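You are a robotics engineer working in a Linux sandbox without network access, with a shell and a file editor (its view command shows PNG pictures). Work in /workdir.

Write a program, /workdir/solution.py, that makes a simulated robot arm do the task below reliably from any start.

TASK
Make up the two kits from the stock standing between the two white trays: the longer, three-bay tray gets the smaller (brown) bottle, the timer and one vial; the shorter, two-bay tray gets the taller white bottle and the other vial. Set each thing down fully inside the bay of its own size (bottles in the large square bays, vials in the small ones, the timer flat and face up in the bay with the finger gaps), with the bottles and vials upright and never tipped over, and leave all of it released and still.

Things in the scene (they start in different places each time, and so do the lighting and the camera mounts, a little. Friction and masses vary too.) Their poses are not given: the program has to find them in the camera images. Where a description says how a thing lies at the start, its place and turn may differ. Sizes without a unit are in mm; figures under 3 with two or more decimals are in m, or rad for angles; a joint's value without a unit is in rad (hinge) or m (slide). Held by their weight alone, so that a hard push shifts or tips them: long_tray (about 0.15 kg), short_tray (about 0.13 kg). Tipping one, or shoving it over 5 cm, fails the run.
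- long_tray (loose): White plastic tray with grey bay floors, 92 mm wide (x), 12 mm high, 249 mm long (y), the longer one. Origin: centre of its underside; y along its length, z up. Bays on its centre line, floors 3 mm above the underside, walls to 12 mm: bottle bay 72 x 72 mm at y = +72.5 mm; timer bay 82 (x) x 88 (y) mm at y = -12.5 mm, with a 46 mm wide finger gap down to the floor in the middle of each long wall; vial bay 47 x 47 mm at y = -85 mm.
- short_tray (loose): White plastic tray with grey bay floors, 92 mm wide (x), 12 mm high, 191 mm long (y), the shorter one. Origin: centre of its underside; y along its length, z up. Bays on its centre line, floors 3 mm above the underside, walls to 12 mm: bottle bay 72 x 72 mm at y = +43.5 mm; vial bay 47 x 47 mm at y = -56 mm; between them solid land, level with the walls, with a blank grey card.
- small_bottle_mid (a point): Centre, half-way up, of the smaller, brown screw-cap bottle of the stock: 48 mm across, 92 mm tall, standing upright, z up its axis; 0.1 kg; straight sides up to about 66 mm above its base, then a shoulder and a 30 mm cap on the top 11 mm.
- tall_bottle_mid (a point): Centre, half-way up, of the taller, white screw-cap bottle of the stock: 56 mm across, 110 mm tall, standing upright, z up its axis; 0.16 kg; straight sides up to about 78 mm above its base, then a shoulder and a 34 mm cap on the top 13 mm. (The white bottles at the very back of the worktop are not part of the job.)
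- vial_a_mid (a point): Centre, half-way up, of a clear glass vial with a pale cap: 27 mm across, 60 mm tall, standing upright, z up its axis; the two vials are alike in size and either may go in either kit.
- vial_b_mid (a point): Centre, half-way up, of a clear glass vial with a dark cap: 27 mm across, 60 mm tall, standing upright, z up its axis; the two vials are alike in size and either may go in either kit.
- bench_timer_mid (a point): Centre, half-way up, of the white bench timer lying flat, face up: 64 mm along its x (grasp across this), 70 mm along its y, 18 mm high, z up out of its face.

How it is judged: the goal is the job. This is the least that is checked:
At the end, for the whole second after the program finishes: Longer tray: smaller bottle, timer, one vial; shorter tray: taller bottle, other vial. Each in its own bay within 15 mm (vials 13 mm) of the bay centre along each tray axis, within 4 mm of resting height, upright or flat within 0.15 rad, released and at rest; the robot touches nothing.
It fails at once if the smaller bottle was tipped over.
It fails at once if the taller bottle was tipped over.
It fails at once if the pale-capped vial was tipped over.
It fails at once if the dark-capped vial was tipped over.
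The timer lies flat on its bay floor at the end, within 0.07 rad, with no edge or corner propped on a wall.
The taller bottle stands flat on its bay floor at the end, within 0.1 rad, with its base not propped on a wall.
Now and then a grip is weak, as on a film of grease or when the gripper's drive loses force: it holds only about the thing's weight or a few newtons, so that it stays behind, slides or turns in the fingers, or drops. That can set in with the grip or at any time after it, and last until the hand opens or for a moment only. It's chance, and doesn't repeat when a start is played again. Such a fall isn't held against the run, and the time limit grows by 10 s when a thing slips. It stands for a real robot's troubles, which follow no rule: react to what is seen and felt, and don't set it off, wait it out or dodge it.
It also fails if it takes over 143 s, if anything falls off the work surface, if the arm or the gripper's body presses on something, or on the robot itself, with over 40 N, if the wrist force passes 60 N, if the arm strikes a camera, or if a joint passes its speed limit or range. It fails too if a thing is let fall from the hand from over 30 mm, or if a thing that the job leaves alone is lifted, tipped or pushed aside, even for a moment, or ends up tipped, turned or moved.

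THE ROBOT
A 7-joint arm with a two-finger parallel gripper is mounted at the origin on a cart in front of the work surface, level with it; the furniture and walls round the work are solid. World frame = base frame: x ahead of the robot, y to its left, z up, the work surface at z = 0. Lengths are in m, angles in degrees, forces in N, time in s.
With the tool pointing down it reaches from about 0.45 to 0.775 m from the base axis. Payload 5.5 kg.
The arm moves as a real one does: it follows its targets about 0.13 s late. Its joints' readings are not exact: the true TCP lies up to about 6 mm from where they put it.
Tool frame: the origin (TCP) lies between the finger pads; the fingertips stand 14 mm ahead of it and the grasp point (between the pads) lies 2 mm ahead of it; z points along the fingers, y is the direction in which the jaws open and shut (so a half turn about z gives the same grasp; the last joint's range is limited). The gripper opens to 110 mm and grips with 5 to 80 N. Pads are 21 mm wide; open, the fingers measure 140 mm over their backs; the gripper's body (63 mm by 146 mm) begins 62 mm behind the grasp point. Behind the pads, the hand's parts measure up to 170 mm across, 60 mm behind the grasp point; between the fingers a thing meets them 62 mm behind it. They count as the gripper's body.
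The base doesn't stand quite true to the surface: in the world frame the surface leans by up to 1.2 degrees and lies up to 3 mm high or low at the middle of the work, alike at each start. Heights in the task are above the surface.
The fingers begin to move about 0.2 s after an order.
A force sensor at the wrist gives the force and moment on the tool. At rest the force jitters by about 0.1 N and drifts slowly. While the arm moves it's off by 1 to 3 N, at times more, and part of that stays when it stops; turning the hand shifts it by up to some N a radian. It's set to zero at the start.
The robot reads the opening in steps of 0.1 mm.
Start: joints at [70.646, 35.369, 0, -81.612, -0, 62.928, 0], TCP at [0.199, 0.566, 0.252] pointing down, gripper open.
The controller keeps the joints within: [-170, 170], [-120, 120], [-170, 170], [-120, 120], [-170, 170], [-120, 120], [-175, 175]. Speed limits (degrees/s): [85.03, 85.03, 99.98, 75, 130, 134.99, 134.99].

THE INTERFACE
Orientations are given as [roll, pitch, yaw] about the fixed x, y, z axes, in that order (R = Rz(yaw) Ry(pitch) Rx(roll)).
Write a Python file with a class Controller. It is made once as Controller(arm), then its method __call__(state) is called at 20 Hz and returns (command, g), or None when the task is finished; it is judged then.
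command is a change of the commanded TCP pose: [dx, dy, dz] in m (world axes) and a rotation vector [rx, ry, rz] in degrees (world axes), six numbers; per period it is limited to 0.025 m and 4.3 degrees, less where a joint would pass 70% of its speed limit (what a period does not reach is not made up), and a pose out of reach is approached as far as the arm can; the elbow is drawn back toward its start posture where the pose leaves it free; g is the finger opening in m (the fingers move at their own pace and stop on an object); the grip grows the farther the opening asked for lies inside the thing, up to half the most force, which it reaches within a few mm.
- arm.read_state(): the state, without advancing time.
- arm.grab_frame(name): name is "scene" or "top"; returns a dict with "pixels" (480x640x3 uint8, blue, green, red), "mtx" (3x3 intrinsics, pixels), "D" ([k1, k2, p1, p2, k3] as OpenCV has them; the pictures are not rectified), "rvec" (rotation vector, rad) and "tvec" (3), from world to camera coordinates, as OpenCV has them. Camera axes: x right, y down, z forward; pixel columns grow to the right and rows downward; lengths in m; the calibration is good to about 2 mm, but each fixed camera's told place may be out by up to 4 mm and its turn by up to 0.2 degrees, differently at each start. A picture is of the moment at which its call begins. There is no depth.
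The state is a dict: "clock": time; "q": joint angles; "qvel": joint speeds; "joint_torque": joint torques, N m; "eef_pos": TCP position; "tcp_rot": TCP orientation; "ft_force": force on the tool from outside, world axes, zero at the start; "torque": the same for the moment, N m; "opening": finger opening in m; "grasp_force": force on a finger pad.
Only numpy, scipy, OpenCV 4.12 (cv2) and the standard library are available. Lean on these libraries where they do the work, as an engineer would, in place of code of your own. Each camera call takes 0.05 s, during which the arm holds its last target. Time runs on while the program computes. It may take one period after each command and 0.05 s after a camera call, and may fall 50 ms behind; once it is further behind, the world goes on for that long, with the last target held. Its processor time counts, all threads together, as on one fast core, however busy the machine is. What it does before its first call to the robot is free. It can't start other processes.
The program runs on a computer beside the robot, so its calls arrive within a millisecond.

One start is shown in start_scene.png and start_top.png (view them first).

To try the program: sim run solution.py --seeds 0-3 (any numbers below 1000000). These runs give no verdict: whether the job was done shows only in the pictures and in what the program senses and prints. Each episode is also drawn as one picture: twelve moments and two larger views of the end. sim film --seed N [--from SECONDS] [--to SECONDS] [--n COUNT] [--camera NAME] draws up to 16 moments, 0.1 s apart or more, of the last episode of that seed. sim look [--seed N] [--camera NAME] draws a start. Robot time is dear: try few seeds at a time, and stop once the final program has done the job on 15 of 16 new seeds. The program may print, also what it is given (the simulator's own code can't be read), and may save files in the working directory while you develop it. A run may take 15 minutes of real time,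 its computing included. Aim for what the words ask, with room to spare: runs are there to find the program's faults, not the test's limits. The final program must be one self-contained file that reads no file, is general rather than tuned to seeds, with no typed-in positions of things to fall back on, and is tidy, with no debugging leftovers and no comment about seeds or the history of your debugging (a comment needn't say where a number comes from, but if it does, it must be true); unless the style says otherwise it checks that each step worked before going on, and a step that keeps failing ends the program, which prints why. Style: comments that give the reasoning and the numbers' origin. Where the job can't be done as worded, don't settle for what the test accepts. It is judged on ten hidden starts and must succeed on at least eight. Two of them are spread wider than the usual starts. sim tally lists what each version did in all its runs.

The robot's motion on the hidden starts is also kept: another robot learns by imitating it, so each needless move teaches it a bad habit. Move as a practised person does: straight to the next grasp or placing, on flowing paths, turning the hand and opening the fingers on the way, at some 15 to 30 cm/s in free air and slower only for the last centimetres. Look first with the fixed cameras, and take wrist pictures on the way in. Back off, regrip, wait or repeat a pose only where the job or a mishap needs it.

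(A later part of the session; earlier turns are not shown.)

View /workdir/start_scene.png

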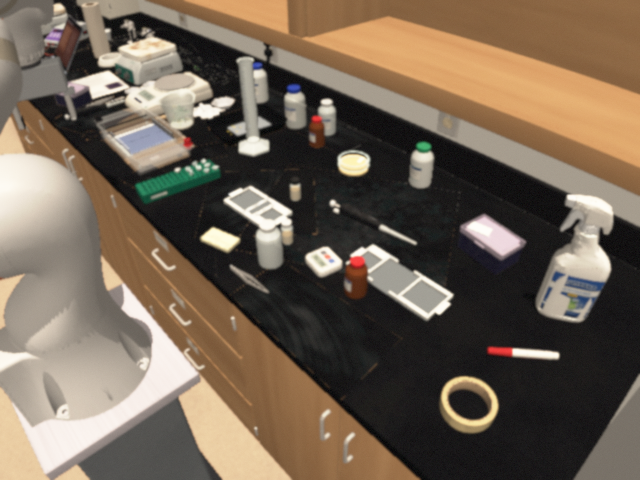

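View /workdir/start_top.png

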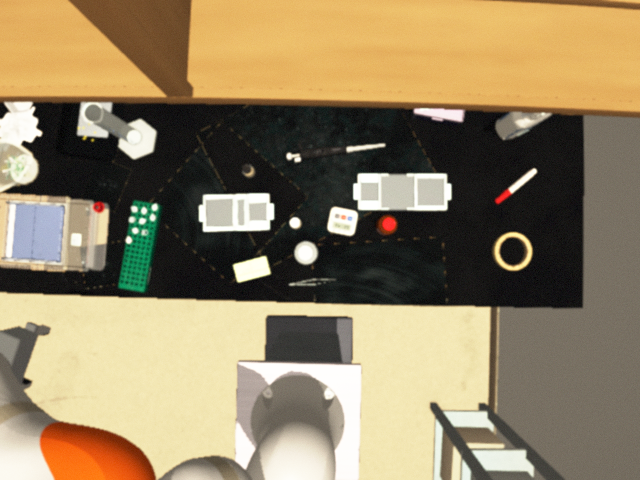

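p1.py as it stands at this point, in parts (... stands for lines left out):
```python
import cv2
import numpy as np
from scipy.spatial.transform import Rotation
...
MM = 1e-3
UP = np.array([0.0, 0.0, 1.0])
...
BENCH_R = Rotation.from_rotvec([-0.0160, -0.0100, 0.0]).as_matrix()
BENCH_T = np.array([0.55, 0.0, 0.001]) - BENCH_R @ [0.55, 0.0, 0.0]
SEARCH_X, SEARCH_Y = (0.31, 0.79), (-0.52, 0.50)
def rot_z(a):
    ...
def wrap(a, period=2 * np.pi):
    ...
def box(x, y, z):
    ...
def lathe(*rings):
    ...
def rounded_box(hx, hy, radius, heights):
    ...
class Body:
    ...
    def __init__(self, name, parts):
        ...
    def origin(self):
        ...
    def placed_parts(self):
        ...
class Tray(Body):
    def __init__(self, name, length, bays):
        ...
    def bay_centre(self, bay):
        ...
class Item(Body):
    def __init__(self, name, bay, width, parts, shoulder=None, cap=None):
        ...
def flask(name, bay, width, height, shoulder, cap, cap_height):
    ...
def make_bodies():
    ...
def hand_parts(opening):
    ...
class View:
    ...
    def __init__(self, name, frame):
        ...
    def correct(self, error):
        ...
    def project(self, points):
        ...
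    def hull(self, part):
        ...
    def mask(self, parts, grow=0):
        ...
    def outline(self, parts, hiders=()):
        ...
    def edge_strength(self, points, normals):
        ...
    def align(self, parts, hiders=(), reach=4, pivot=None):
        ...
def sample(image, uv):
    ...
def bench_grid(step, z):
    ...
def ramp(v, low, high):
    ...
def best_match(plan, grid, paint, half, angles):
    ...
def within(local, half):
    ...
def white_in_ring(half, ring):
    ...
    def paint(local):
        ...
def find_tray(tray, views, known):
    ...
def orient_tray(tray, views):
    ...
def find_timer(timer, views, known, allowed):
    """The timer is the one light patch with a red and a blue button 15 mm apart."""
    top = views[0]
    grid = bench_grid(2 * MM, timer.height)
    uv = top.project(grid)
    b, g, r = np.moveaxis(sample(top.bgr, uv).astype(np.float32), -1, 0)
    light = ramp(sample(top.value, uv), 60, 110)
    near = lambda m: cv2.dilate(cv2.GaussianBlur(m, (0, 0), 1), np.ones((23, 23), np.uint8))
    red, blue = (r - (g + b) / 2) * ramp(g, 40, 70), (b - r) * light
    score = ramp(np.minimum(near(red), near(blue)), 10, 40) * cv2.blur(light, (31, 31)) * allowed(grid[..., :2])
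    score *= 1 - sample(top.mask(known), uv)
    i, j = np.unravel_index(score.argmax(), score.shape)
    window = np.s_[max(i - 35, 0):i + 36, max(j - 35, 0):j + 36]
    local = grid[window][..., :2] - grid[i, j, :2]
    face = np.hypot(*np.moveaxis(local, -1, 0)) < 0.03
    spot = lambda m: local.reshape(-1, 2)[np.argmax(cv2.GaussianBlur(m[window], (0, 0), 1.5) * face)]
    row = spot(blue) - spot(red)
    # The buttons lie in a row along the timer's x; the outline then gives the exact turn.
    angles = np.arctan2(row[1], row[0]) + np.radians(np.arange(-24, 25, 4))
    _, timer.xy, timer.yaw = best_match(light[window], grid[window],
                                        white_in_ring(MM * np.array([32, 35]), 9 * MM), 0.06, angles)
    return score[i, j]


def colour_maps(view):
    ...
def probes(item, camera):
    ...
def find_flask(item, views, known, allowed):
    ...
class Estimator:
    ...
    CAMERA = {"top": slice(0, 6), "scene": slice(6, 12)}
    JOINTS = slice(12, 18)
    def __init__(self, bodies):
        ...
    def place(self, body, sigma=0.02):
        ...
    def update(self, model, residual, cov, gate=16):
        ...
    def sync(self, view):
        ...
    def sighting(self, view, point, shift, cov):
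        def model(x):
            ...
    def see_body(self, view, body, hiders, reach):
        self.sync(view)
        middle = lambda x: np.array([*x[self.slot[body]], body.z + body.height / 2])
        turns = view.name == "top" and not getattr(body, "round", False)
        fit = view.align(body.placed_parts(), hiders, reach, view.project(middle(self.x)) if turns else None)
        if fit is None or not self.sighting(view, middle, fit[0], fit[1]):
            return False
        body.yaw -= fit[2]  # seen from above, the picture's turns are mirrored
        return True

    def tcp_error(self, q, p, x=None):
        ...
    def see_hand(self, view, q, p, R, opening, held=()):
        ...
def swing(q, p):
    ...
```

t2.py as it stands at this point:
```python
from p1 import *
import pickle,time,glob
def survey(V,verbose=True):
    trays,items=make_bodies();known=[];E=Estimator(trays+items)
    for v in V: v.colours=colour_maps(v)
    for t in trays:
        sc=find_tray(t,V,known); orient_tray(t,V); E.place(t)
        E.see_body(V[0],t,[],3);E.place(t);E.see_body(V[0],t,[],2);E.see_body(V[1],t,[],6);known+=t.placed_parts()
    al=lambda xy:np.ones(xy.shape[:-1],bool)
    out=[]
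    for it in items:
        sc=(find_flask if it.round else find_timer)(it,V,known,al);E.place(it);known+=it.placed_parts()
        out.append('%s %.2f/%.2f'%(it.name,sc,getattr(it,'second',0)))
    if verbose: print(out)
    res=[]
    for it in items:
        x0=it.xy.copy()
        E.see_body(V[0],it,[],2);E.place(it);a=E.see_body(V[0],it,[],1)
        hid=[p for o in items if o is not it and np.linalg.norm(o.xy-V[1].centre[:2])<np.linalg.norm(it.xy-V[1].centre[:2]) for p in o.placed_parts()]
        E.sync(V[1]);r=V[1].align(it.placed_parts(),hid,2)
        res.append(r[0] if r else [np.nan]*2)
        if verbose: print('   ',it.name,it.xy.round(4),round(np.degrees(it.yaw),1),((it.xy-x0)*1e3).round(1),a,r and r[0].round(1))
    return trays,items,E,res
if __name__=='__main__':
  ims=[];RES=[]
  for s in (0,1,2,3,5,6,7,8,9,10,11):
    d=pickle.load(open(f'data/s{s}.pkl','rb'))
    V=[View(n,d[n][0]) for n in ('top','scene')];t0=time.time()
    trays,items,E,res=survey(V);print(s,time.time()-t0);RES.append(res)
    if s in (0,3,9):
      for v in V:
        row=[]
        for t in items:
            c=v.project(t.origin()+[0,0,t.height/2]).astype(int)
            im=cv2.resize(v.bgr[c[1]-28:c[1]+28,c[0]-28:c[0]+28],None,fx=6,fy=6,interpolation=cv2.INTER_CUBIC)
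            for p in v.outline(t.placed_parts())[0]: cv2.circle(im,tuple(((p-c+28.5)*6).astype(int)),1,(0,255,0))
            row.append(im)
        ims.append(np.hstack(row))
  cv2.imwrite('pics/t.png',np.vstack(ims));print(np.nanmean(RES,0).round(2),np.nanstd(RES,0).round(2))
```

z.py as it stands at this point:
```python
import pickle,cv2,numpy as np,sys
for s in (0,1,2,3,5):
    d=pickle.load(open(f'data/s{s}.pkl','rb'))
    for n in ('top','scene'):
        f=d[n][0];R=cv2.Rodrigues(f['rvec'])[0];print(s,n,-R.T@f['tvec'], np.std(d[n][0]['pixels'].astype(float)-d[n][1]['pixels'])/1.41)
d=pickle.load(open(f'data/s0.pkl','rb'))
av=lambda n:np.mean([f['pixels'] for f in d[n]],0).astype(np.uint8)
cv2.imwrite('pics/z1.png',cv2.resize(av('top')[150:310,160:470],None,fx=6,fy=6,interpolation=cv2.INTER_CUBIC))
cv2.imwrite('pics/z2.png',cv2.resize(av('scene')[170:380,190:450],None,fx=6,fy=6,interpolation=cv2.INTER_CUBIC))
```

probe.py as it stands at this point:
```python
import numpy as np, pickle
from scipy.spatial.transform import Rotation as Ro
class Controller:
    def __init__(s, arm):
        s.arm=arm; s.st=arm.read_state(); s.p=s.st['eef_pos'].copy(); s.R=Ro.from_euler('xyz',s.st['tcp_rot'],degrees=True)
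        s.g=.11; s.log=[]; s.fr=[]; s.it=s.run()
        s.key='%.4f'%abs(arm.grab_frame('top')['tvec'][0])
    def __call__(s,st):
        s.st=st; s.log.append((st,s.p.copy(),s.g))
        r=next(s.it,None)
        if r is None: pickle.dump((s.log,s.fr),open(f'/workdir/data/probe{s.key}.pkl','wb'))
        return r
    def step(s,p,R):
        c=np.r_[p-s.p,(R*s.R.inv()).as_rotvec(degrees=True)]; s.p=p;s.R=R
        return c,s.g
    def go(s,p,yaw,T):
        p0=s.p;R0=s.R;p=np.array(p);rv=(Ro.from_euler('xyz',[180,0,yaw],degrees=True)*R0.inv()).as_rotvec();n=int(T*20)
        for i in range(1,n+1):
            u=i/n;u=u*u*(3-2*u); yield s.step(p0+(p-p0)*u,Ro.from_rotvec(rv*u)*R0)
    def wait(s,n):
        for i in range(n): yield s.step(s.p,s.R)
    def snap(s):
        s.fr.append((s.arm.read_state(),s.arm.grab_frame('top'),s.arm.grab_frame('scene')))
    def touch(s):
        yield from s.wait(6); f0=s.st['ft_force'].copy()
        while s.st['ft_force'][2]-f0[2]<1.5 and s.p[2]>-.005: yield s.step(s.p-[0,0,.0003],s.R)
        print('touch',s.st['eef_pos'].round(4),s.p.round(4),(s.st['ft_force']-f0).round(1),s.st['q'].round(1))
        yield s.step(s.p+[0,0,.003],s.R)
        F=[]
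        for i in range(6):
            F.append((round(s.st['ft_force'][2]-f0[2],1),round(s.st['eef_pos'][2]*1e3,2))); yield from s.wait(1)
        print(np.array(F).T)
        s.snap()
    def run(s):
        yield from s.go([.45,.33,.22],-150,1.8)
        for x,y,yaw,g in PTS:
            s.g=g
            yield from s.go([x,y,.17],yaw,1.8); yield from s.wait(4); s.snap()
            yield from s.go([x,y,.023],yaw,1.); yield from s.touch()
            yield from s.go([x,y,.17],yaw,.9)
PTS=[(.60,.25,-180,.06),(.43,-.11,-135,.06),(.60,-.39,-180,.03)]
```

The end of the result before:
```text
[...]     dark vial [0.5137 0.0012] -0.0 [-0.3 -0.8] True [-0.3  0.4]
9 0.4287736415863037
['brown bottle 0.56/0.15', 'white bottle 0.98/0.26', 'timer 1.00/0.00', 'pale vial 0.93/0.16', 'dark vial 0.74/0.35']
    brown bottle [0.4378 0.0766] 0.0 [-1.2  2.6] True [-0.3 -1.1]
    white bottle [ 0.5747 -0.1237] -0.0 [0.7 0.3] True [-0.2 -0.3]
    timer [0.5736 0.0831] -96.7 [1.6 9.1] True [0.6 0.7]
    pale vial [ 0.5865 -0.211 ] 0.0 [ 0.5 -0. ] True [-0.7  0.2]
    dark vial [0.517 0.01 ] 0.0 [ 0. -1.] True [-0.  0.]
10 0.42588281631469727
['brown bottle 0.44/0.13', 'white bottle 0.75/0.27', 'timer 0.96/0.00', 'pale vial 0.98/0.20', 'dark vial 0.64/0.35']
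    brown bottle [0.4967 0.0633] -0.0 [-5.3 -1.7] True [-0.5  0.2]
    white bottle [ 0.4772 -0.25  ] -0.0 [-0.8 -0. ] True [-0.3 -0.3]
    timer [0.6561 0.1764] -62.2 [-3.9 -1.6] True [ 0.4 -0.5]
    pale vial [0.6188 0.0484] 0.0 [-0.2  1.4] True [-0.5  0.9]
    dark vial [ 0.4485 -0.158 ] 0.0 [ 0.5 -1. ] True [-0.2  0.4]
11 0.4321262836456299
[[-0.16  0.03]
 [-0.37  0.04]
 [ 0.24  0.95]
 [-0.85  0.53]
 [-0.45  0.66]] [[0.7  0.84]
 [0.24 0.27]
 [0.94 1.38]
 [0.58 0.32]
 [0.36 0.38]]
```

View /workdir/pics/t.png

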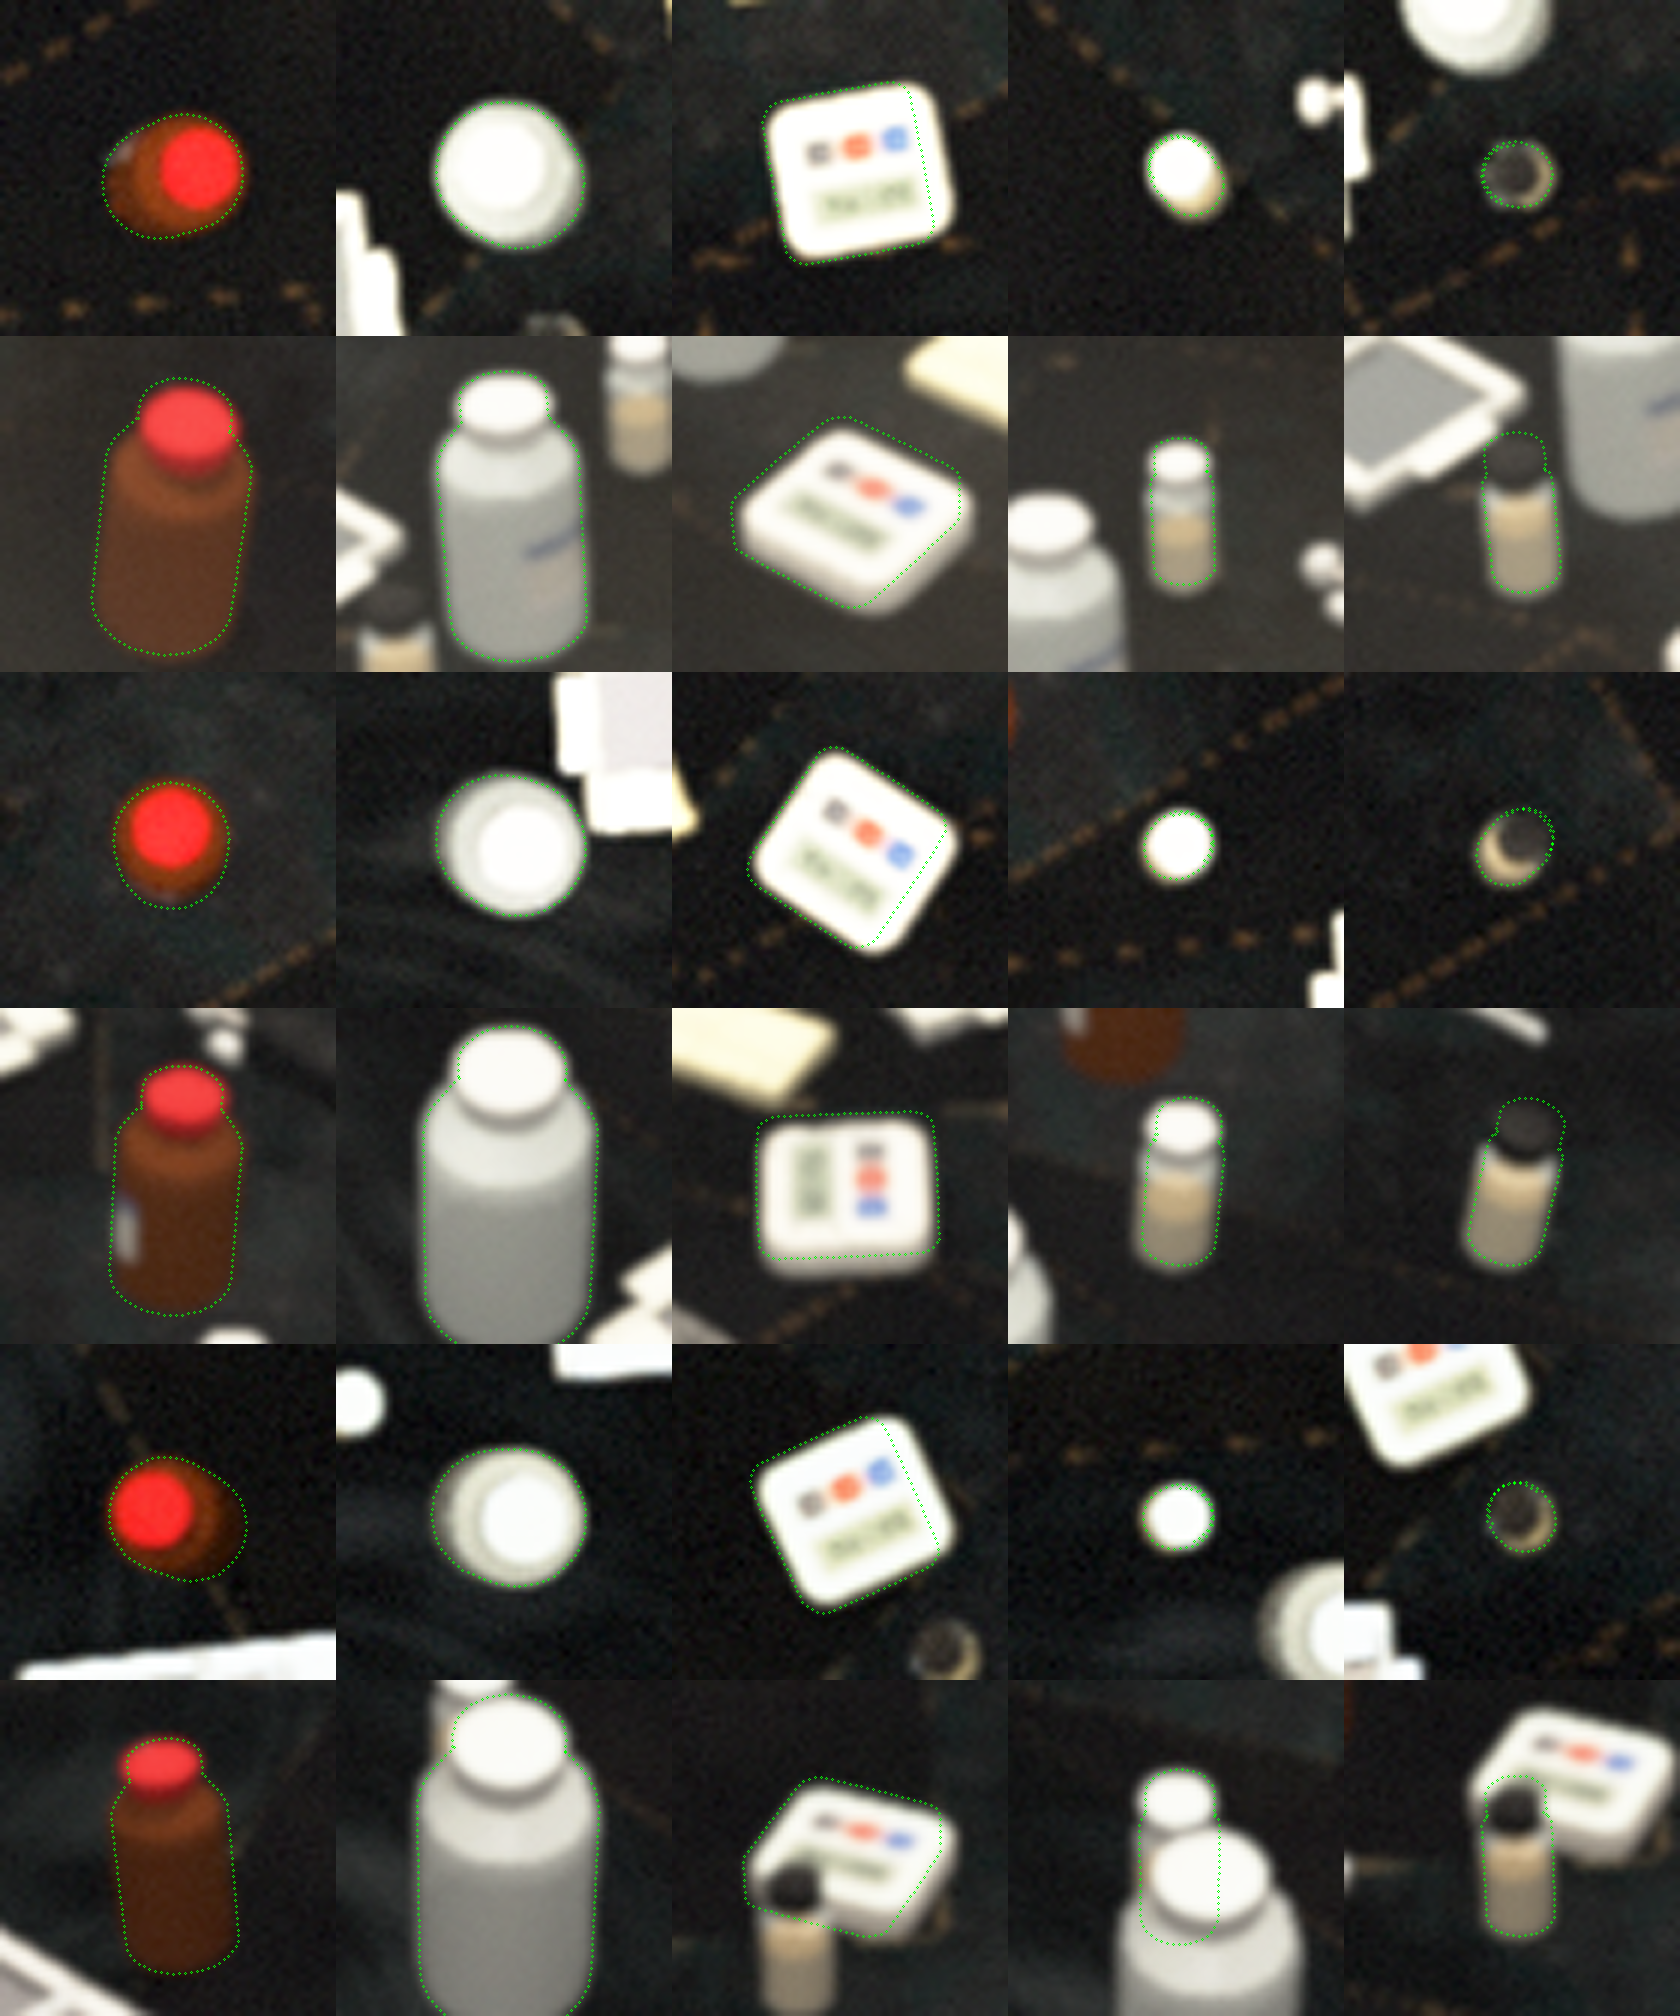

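```bash
cd /workdir; python3 - <<'E'
s=open('p1.py').read()
s=s.replace("""along the timer's x; the outline then gives the exact turn.
    angles = np.arctan2(row[1], row[0]) +""","""along the timer's y; the outline then gives the exact turn.
    angles = np.arctan2(row[0], -row[1]) +""")
s=s.replace("fit = view.align(body.placed_parts(), hiders,","""# The brown bottle's sides are dim against the bench, but its red cap is crisp.
        parts = body.placed_parts()[body.name == "brown bottle":]
        fit = view.align(parts, hiders,""")
open('p1.py','w').write(s)
s=open('t2.py').read()
s=s.replace("align(it.placed_parts(),hid","align(it.placed_parts()[it.name=='brown bottle':],hid")
open('t2.py','w').write(s)
E
python3 t2.py | tail -10
cat > t3.py <<'E'
from t2 import *
d=pickle.load(open(f'data/s0.pkl','rb'))
log,fr=pickle.load(open('data/probe0.0665.pkl','rb'))
f=d['scene'][0];print('divider',cv2.projectPoints(np.array([[.717,.209,.40]]),f['rvec'],f['tvec'],f['mtx'],f['D'])[0]*2)
V=[View(n,d[n][0]) for n in ('top','scene')]
trays,items,E,res=survey(V,False)
ims=[]
for st,n,f in [(d['state'],'top',d['top'][0]),(d['state'],'scene',d['scene'][0])]+[(a,'scene',c) for a,b,c in fr]:
    v=E.sync(View(n,f));p=BENCH_R.T@(st['eef_pos']-BENCH_T);R=BENCH_R.T@Rotation.from_euler('xyz',st['tcp_rot'],degrees=True).as_matrix()
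    parts=[q@R.T+p for q in hand_parts(st['opening'])]
    r=v.align(parts[:3],parts[3:],6);print(p.round(4),r and (r[0].round(2),np.sqrt(np.diag(r[1])).round(2)))
    sh=r[0] if r else 0
    c=v.project(p+[0,0,.06]).astype(int)
    im=cv2.resize(cv2.getRectSubPix(v.bgr,(101,121),tuple(map(float,c))),None,fx=5,fy=5,interpolation=cv2.INTER_CUBIC)
    for q in v.outline(parts)[0]: cv2.circle(im,tuple(((q+sh-c+[50.5,60.5])*5).astype(int)),1,(0,255,0))
    ims.append(im)
cv2.imwrite('pics/t.png',np.vstack([np.hstack(ims[:4]),np.hstack(ims[4:])]))
E
python3 t3.py
```

View /workdir/pics/t.png

```text
11 0.30715155601501465
[[-0.4  -1.07]
 [-0.37  0.04]
 [-0.25  0.6 ]
 [-0.84  0.53]
 [-0.45  0.65]] [[0.35 1.19]
 [0.23 0.27]
 [0.2  0.23]
 [0.58 0.32]
 [0.37 0.38]]
divider [[[622.36884303  60.39680621]]]
[0.2014 0.562  0.263 ] None
[0.2014 0.562  0.263 ] (array([0.84, 1.92]), array([0.45, 0.59]))
[0.6016 0.2473 0.1725] (array([-0.09,  2.57]), array([0.41, 0.56]))
[0.6002 0.2498 0.0162] (array([-0.5 ,  2.17]), array([0.4 , 0.52]))
[ 0.4318 -0.1124  0.1684] (array([0.04, 1.63]), array([0.38, 0.53]))
[ 0.4302 -0.1103  0.0154] (array([-0.69,  0.68]), array([0.41, 0.59]))
[ 0.6015 -0.3924  0.1622] (array([-1.4 ,  4.17]), array([0.39, 0.42]))
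[ 0.6002 -0.3903  0.0164] (array([-1.75,  2.83]), array([0.39, 0.42]))
```

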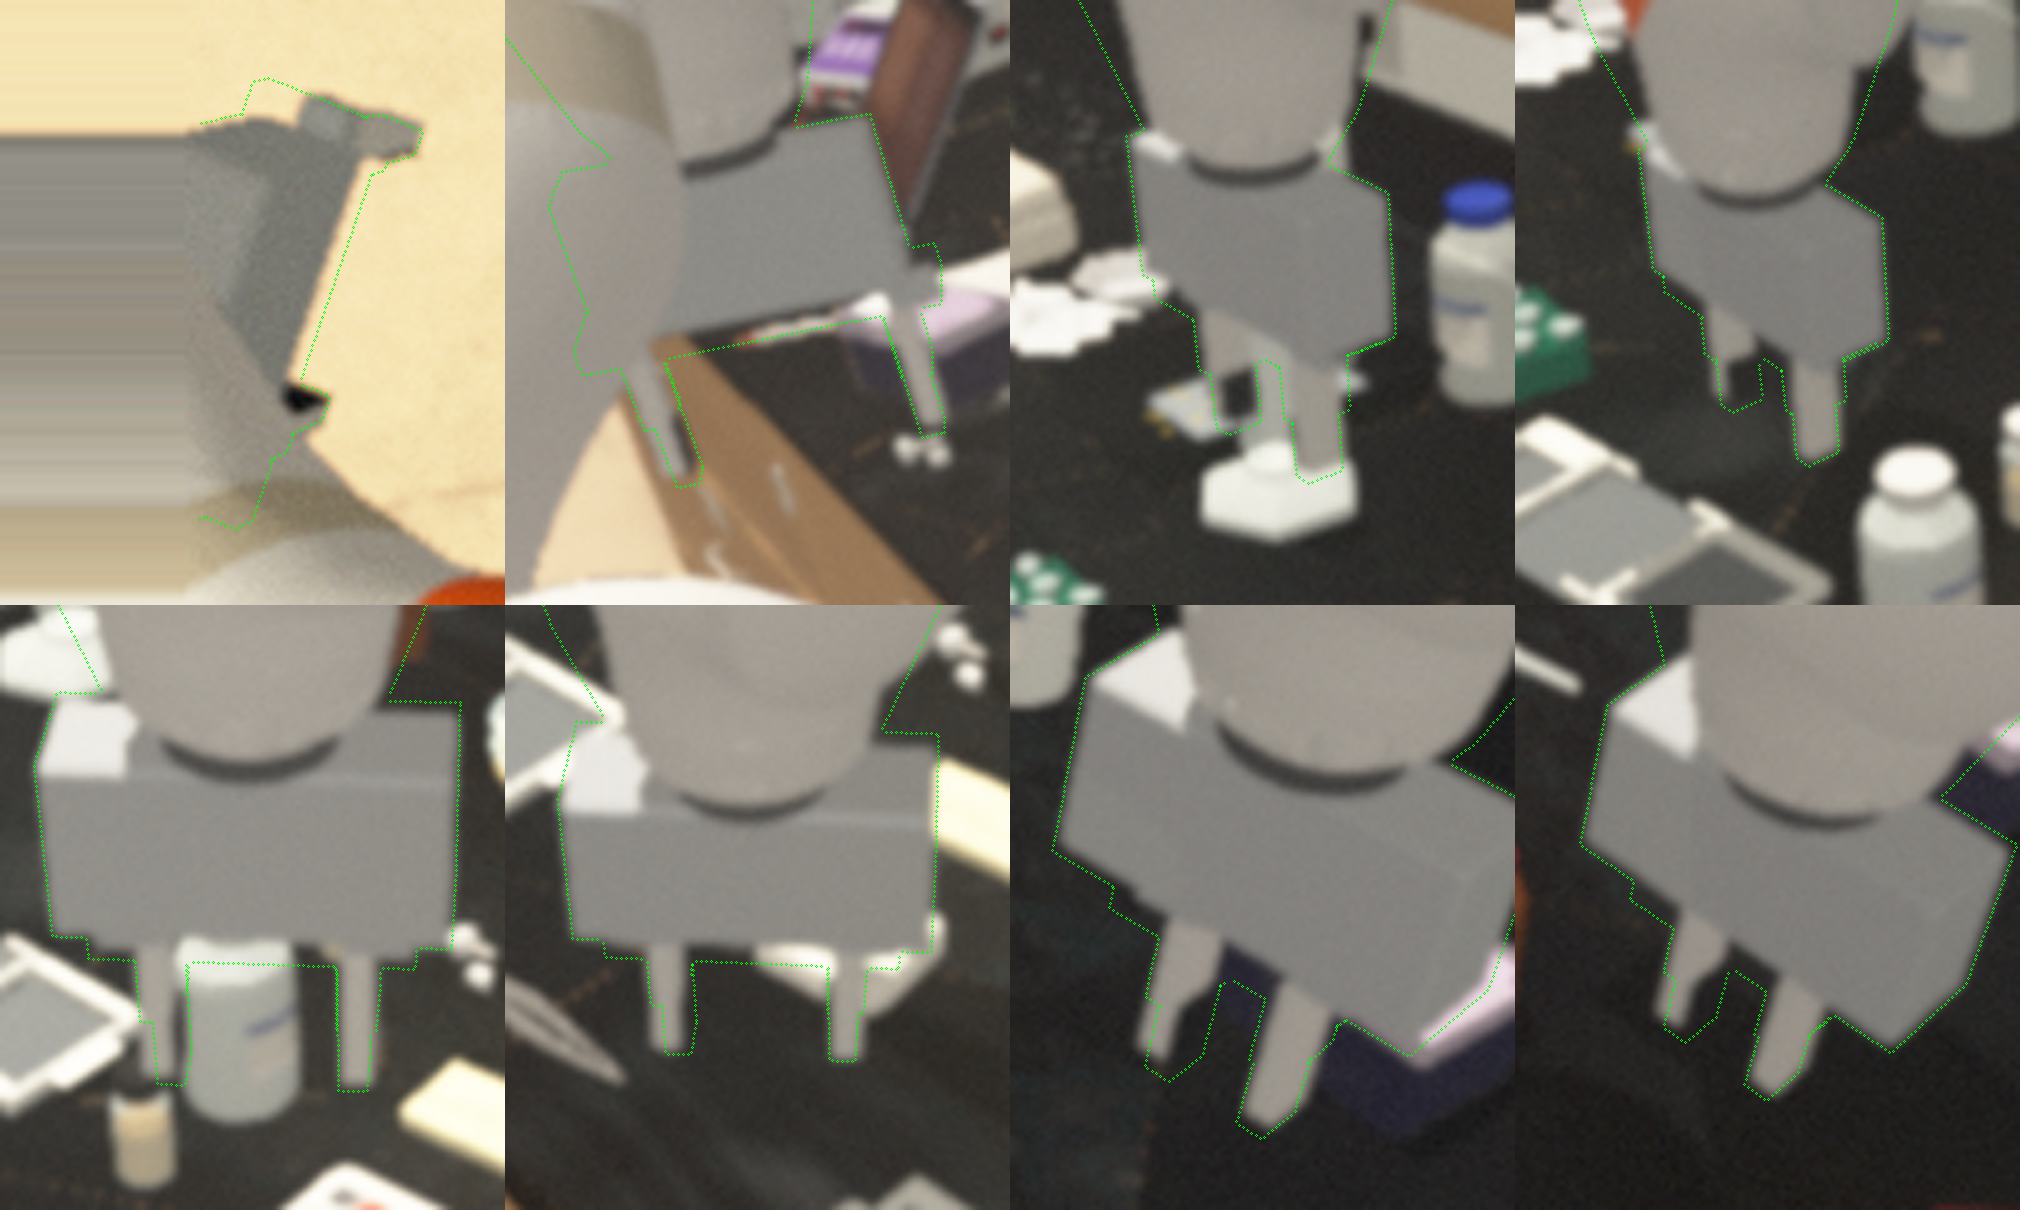

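```bash
cd /workdir; sed -i 's/\[body.name == "brown bottle":\]/[body.name == "brown bottle" and view.name == "top":]/' p1.py
cat > t4.py <<'E'
from t2 import *
log,fr=pickle.load(open('data/probe0.0665.pkl','rb'))
F=[]
for st,_,f in fr:
    F.append((View('scene',f),BENCH_R.T@(st['eef_pos']-BENCH_T),BENCH_R.T@Rotation.from_euler('xyz',st['tcp_rot'],degrees=True).as_matrix(),st['opening']))
def parts(d,op):
    g=op*500;hx,hy,z0,z1,a,b,w,b2,w2=d
    fing=np.vstack([box((-w,w),(g+a,g+b),(14,14)),box((-w2,w2),(g+a,g+b2),(-60,-60))])
    pad=box((-10.5,10.5),(g,g+a),(-14,14));car=box((-hx,hx),(g-5,g+30),(z1,-58))
    m=[1,-1,1]
    return [box((-hx,hx),(-hy,hy),(z0,z1)),fing,fing*m],[pad,pad*m,car,car*m,hand_parts(op)[-1]]
def score(d,pr=False):
    s=0
    for v,p,R,op in F:
        a,b=[[q@R.T+p for q in L] for L in parts(d,op)]
        r=v.align(a,b,6);P,N=v.outline(a,b)
        s+=np.tanh(v.edge_strength(P+r[0],N)/60).clip(0).mean()
        if pr: print(r[0].round(2))
    return s/len(F)
d=np.array([25,73,-137,-66,2,13,10,15,11.])
for step in (2,1,1,.5):
  for k in range(len(d)):
    c=[d+np.eye(len(d))[k]*step*j for j in (-2,-1,0,1,2)];d=max(c,key=score)
  print(d,score(d))
score(d,True)
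ims=[]
for v,p,R,op in F:
    a,b=[[q@R.T+p for q in L] for L in parts(d,op)];sh=v.align(a,b,6)[0]
    c=v.project(p+[0,0,.06]).astype(int)
    im=cv2.resize(cv2.getRectSubPix(v.bgr,(101,121),tuple(map(float,c))),None,fx=6,fy=6,interpolation=cv2.INTER_CUBIC)
    for q in v.outline(a,b)[0]: cv2.circle(im,tuple(((q+sh-c+[50.5,60.5])*6).astype(int)),1,(0,255,0))
    ims.append(im)
cv2.imwrite('pics/t.png',np.vstack([np.hstack(ims[:3]),np.hstack(ims[3:])]))
E
python3 t4.py
python3 - <<'E'
s=open('probe.py').read()
s=s[:s.index('    def run')].replace('data/probe{','data/shelf{')+'''    def run(s):
        yield from s.go([.45,.33,.2],-150,1.8)
        yield from s.go([.6,.24,.11],-180,1.3)
        for z,x0 in ((.11,.615),(.045,.63),(.025,.635)):
            yield from s.go([x0,.24,z],-180,.8); yield from s.wait(4); T=[]
            while s.p[0]<.70:
                yield s.step(s.p+[.0004,0,0],s.R); T.append(s.st['joint_torque'][:4].copy())
                if len(T)>12 and np.abs(T[-1]-np.mean(T[-7:-3],0)).max()>1.5: break
            print(z,s.st['eef_pos'].round(4),(np.array(T[-4:])-T[-5]).round(1).tolist())
            yield s.step(s.p-[.006,0,0],s.R); yield from s.wait(2); s.snap()
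            yield from s.go([.615,.24,z],-180,.5)
'''
open('probe2.py','w').write(s)
E
sim run probe2.py --seeds 0
```

View /workdir/pics/t.png

```text
[  23.   73. -135.  -64.    2.   15.   10.   17.   11.] 0.523645
[  23.   73. -134.  -63.    2.   15.   10.   16.   12.] 0.5274952
[  23.   73. -134.  -63.    2.   15.   10.   16.   12.] 0.5274952
[  23.    73.  -134.   -62.5    2.    15.    10.5   15.5   12. ] 0.5288089
[-0.7   0.25]
[-1.12  0.33]
[-0.86  0.3 ]
[-1.55  0.25]
[-1.22  1.36]
[-1.9   1.21]
seed 0: ran (22.25 s)
  peaks (forces smoothed over 0.04 s; joint_speed as a share of its limit): {'wrist_N': 1.55, 'joint_speed': 0.43}
  printed:
    0.11 [0.6475 0.24   0.1099] [[0.0, -0.0, 0.0, 0.0], [-0.0, -0.1, 0.0, 0.0], [-0.2, -0.1, -0.1, 0.5], [-1.8, 2.2, -0.7, 4.6]]
    0.045 [0.6601 0.2401 0.0448] [[-0.0, -0.0, -0.0, 0.0], [-0.0, -0.1, -0.0, 0.0], [-0.7, -0.5, -0.4, 1.2], [-3.3, -2.4, -1.6, 5.2]]
    0.025 [0.6695 0.24   0.0249] [[-0.0, -0.0, 0.0, 0.0], [-0.0, -0.1, 0.0, 0.0], [-0.5, -0.8, -0.2, 0.9], [-1.8, -3.0, -0.8, 2.9]]
seed 0 drawn, picture: /workdir/pics/film_15_0.png
1 run
```

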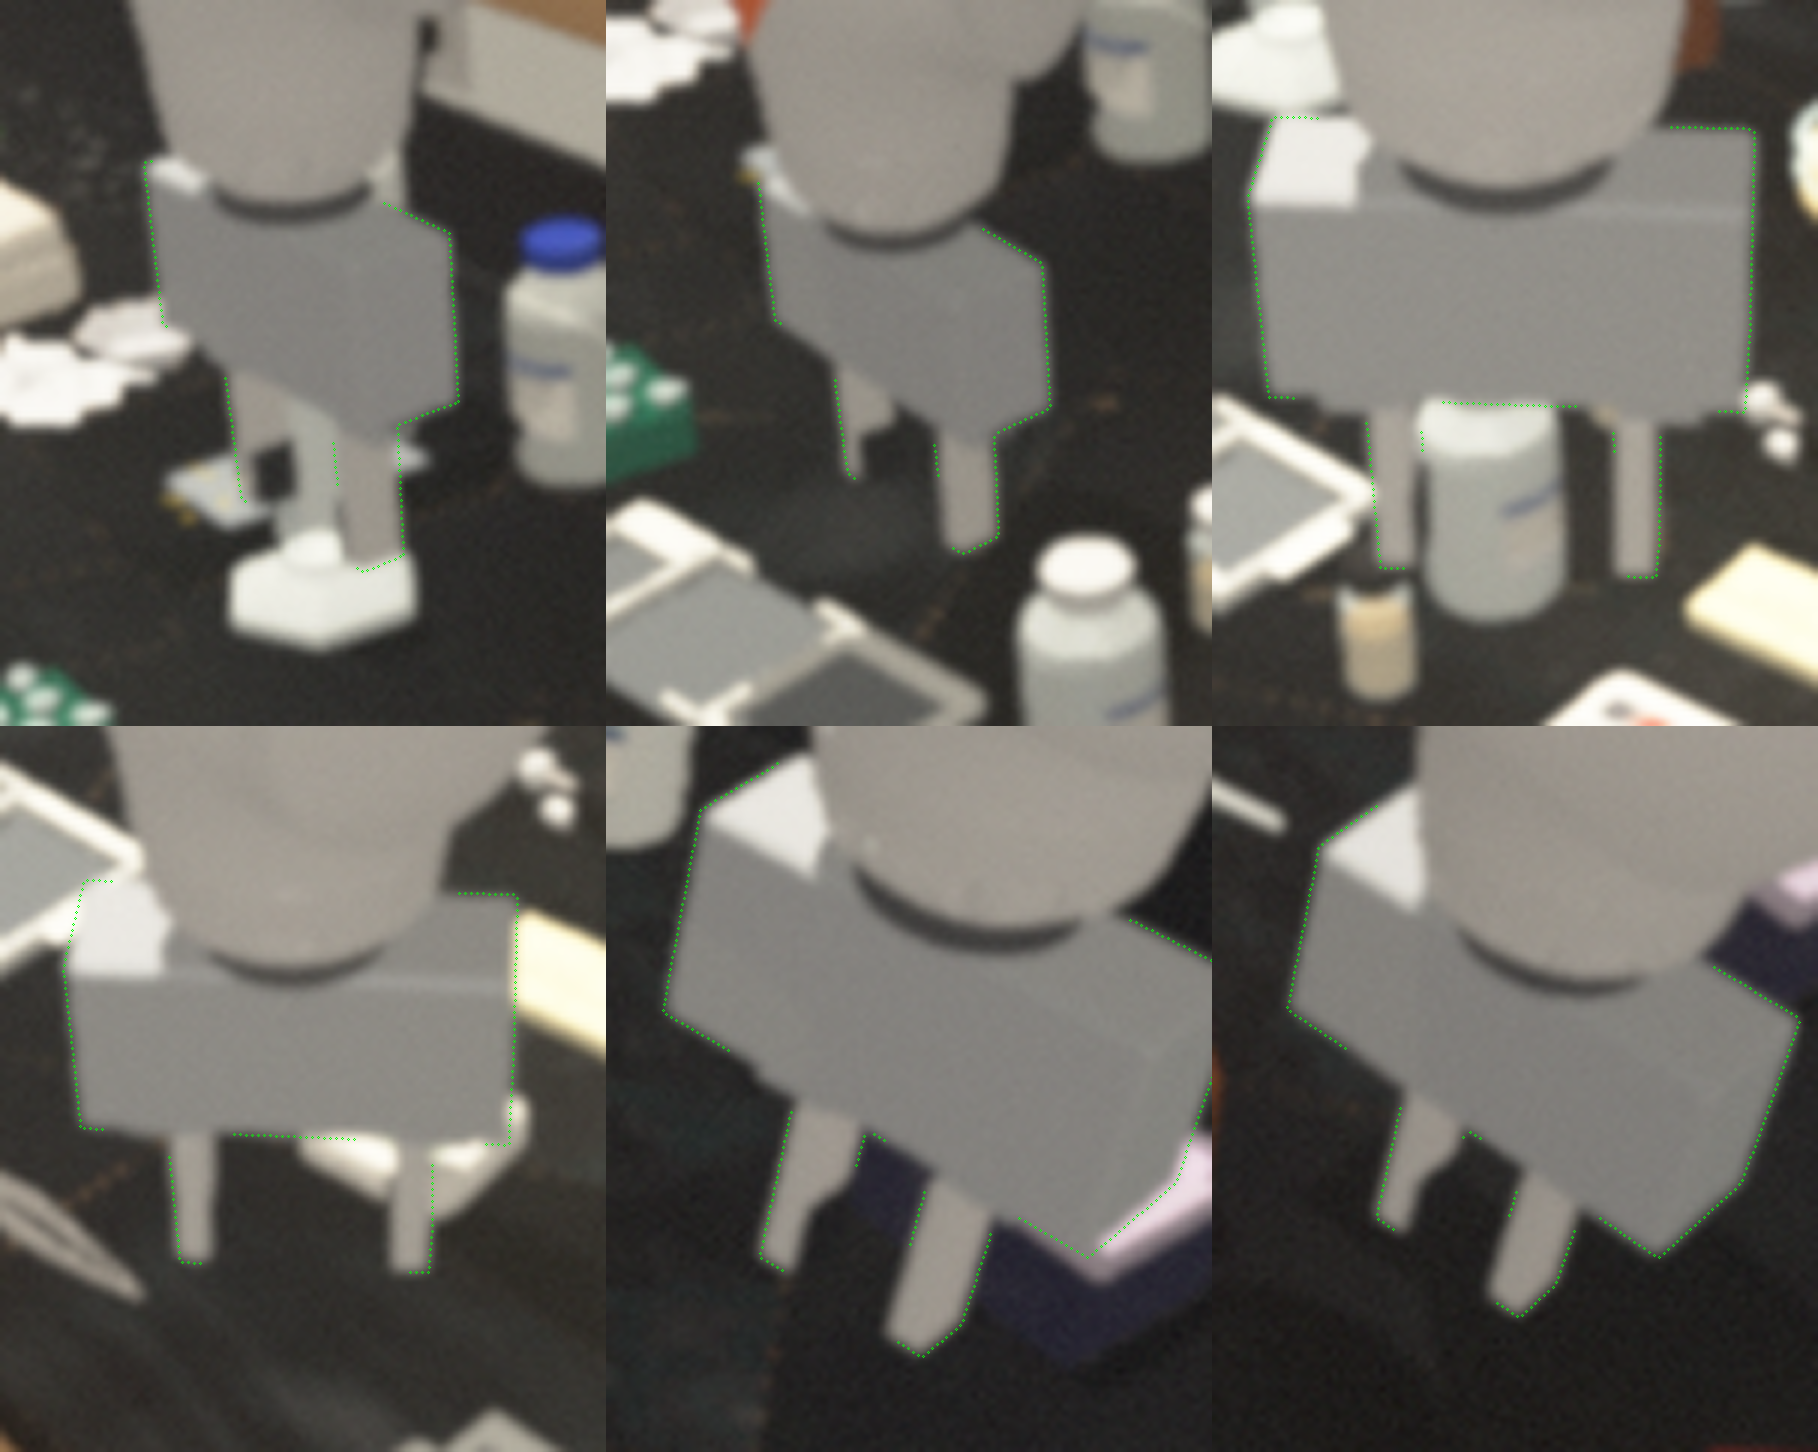

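```bash
cd /workdir; cat > lag.py <<'E'
import pickle,numpy as np
log,_=pickle.load(open('data/probe0.0665.pkl','rb'))
t=np.array([l[0]['clock'] for l in log]);y=np.array([l[0]['eef_pos'] for l in log]);u=np.array([l[1] for l in log])
ok=[k for k in range(4,len(t)) if t[k]-t[k-3]<.151 and y[k,2]>.03]
A=np.concatenate([np.stack([u[k]-y[k-1],u[k-1]-y[k-1],y[k-2]-y[k-1]],1) for k in ok]);b=np.concatenate([y[k]-y[k-1] for k in ok])
c=np.linalg.lstsq(A,b,rcond=None)[0];print(c,np.abs(A@c-b).max())
# FIR
ok=[k for k in range(9,len(t)) if t[k]-t[k-8]<.401 and y[k,2]>.03]
A=np.concatenate([np.stack([u[k-j]-u[k-j-1] for j in range(7)],1) for k in ok]);b=np.concatenate([u[k]-y[k] for k in ok])
c=np.linalg.lstsq(A,b,rcond=None)[0];print(c,np.abs(A@c-b).max(),c.sum()*.05)
for w in ([.82,.48,.23,.1,.04,.02,0],): print(np.abs(A@w-b).max())
E
python3 lag.py
```

```text
[ 0.07088959  0.1829902  -0.33199243] 0.00025106961596271663
[0.96948875 0.72338745 0.37170012 0.15630416 0.08391784 0.03088041
 0.02756453] 0.0006200585265500741 0.11816216274569394
0.009623731482150306
```

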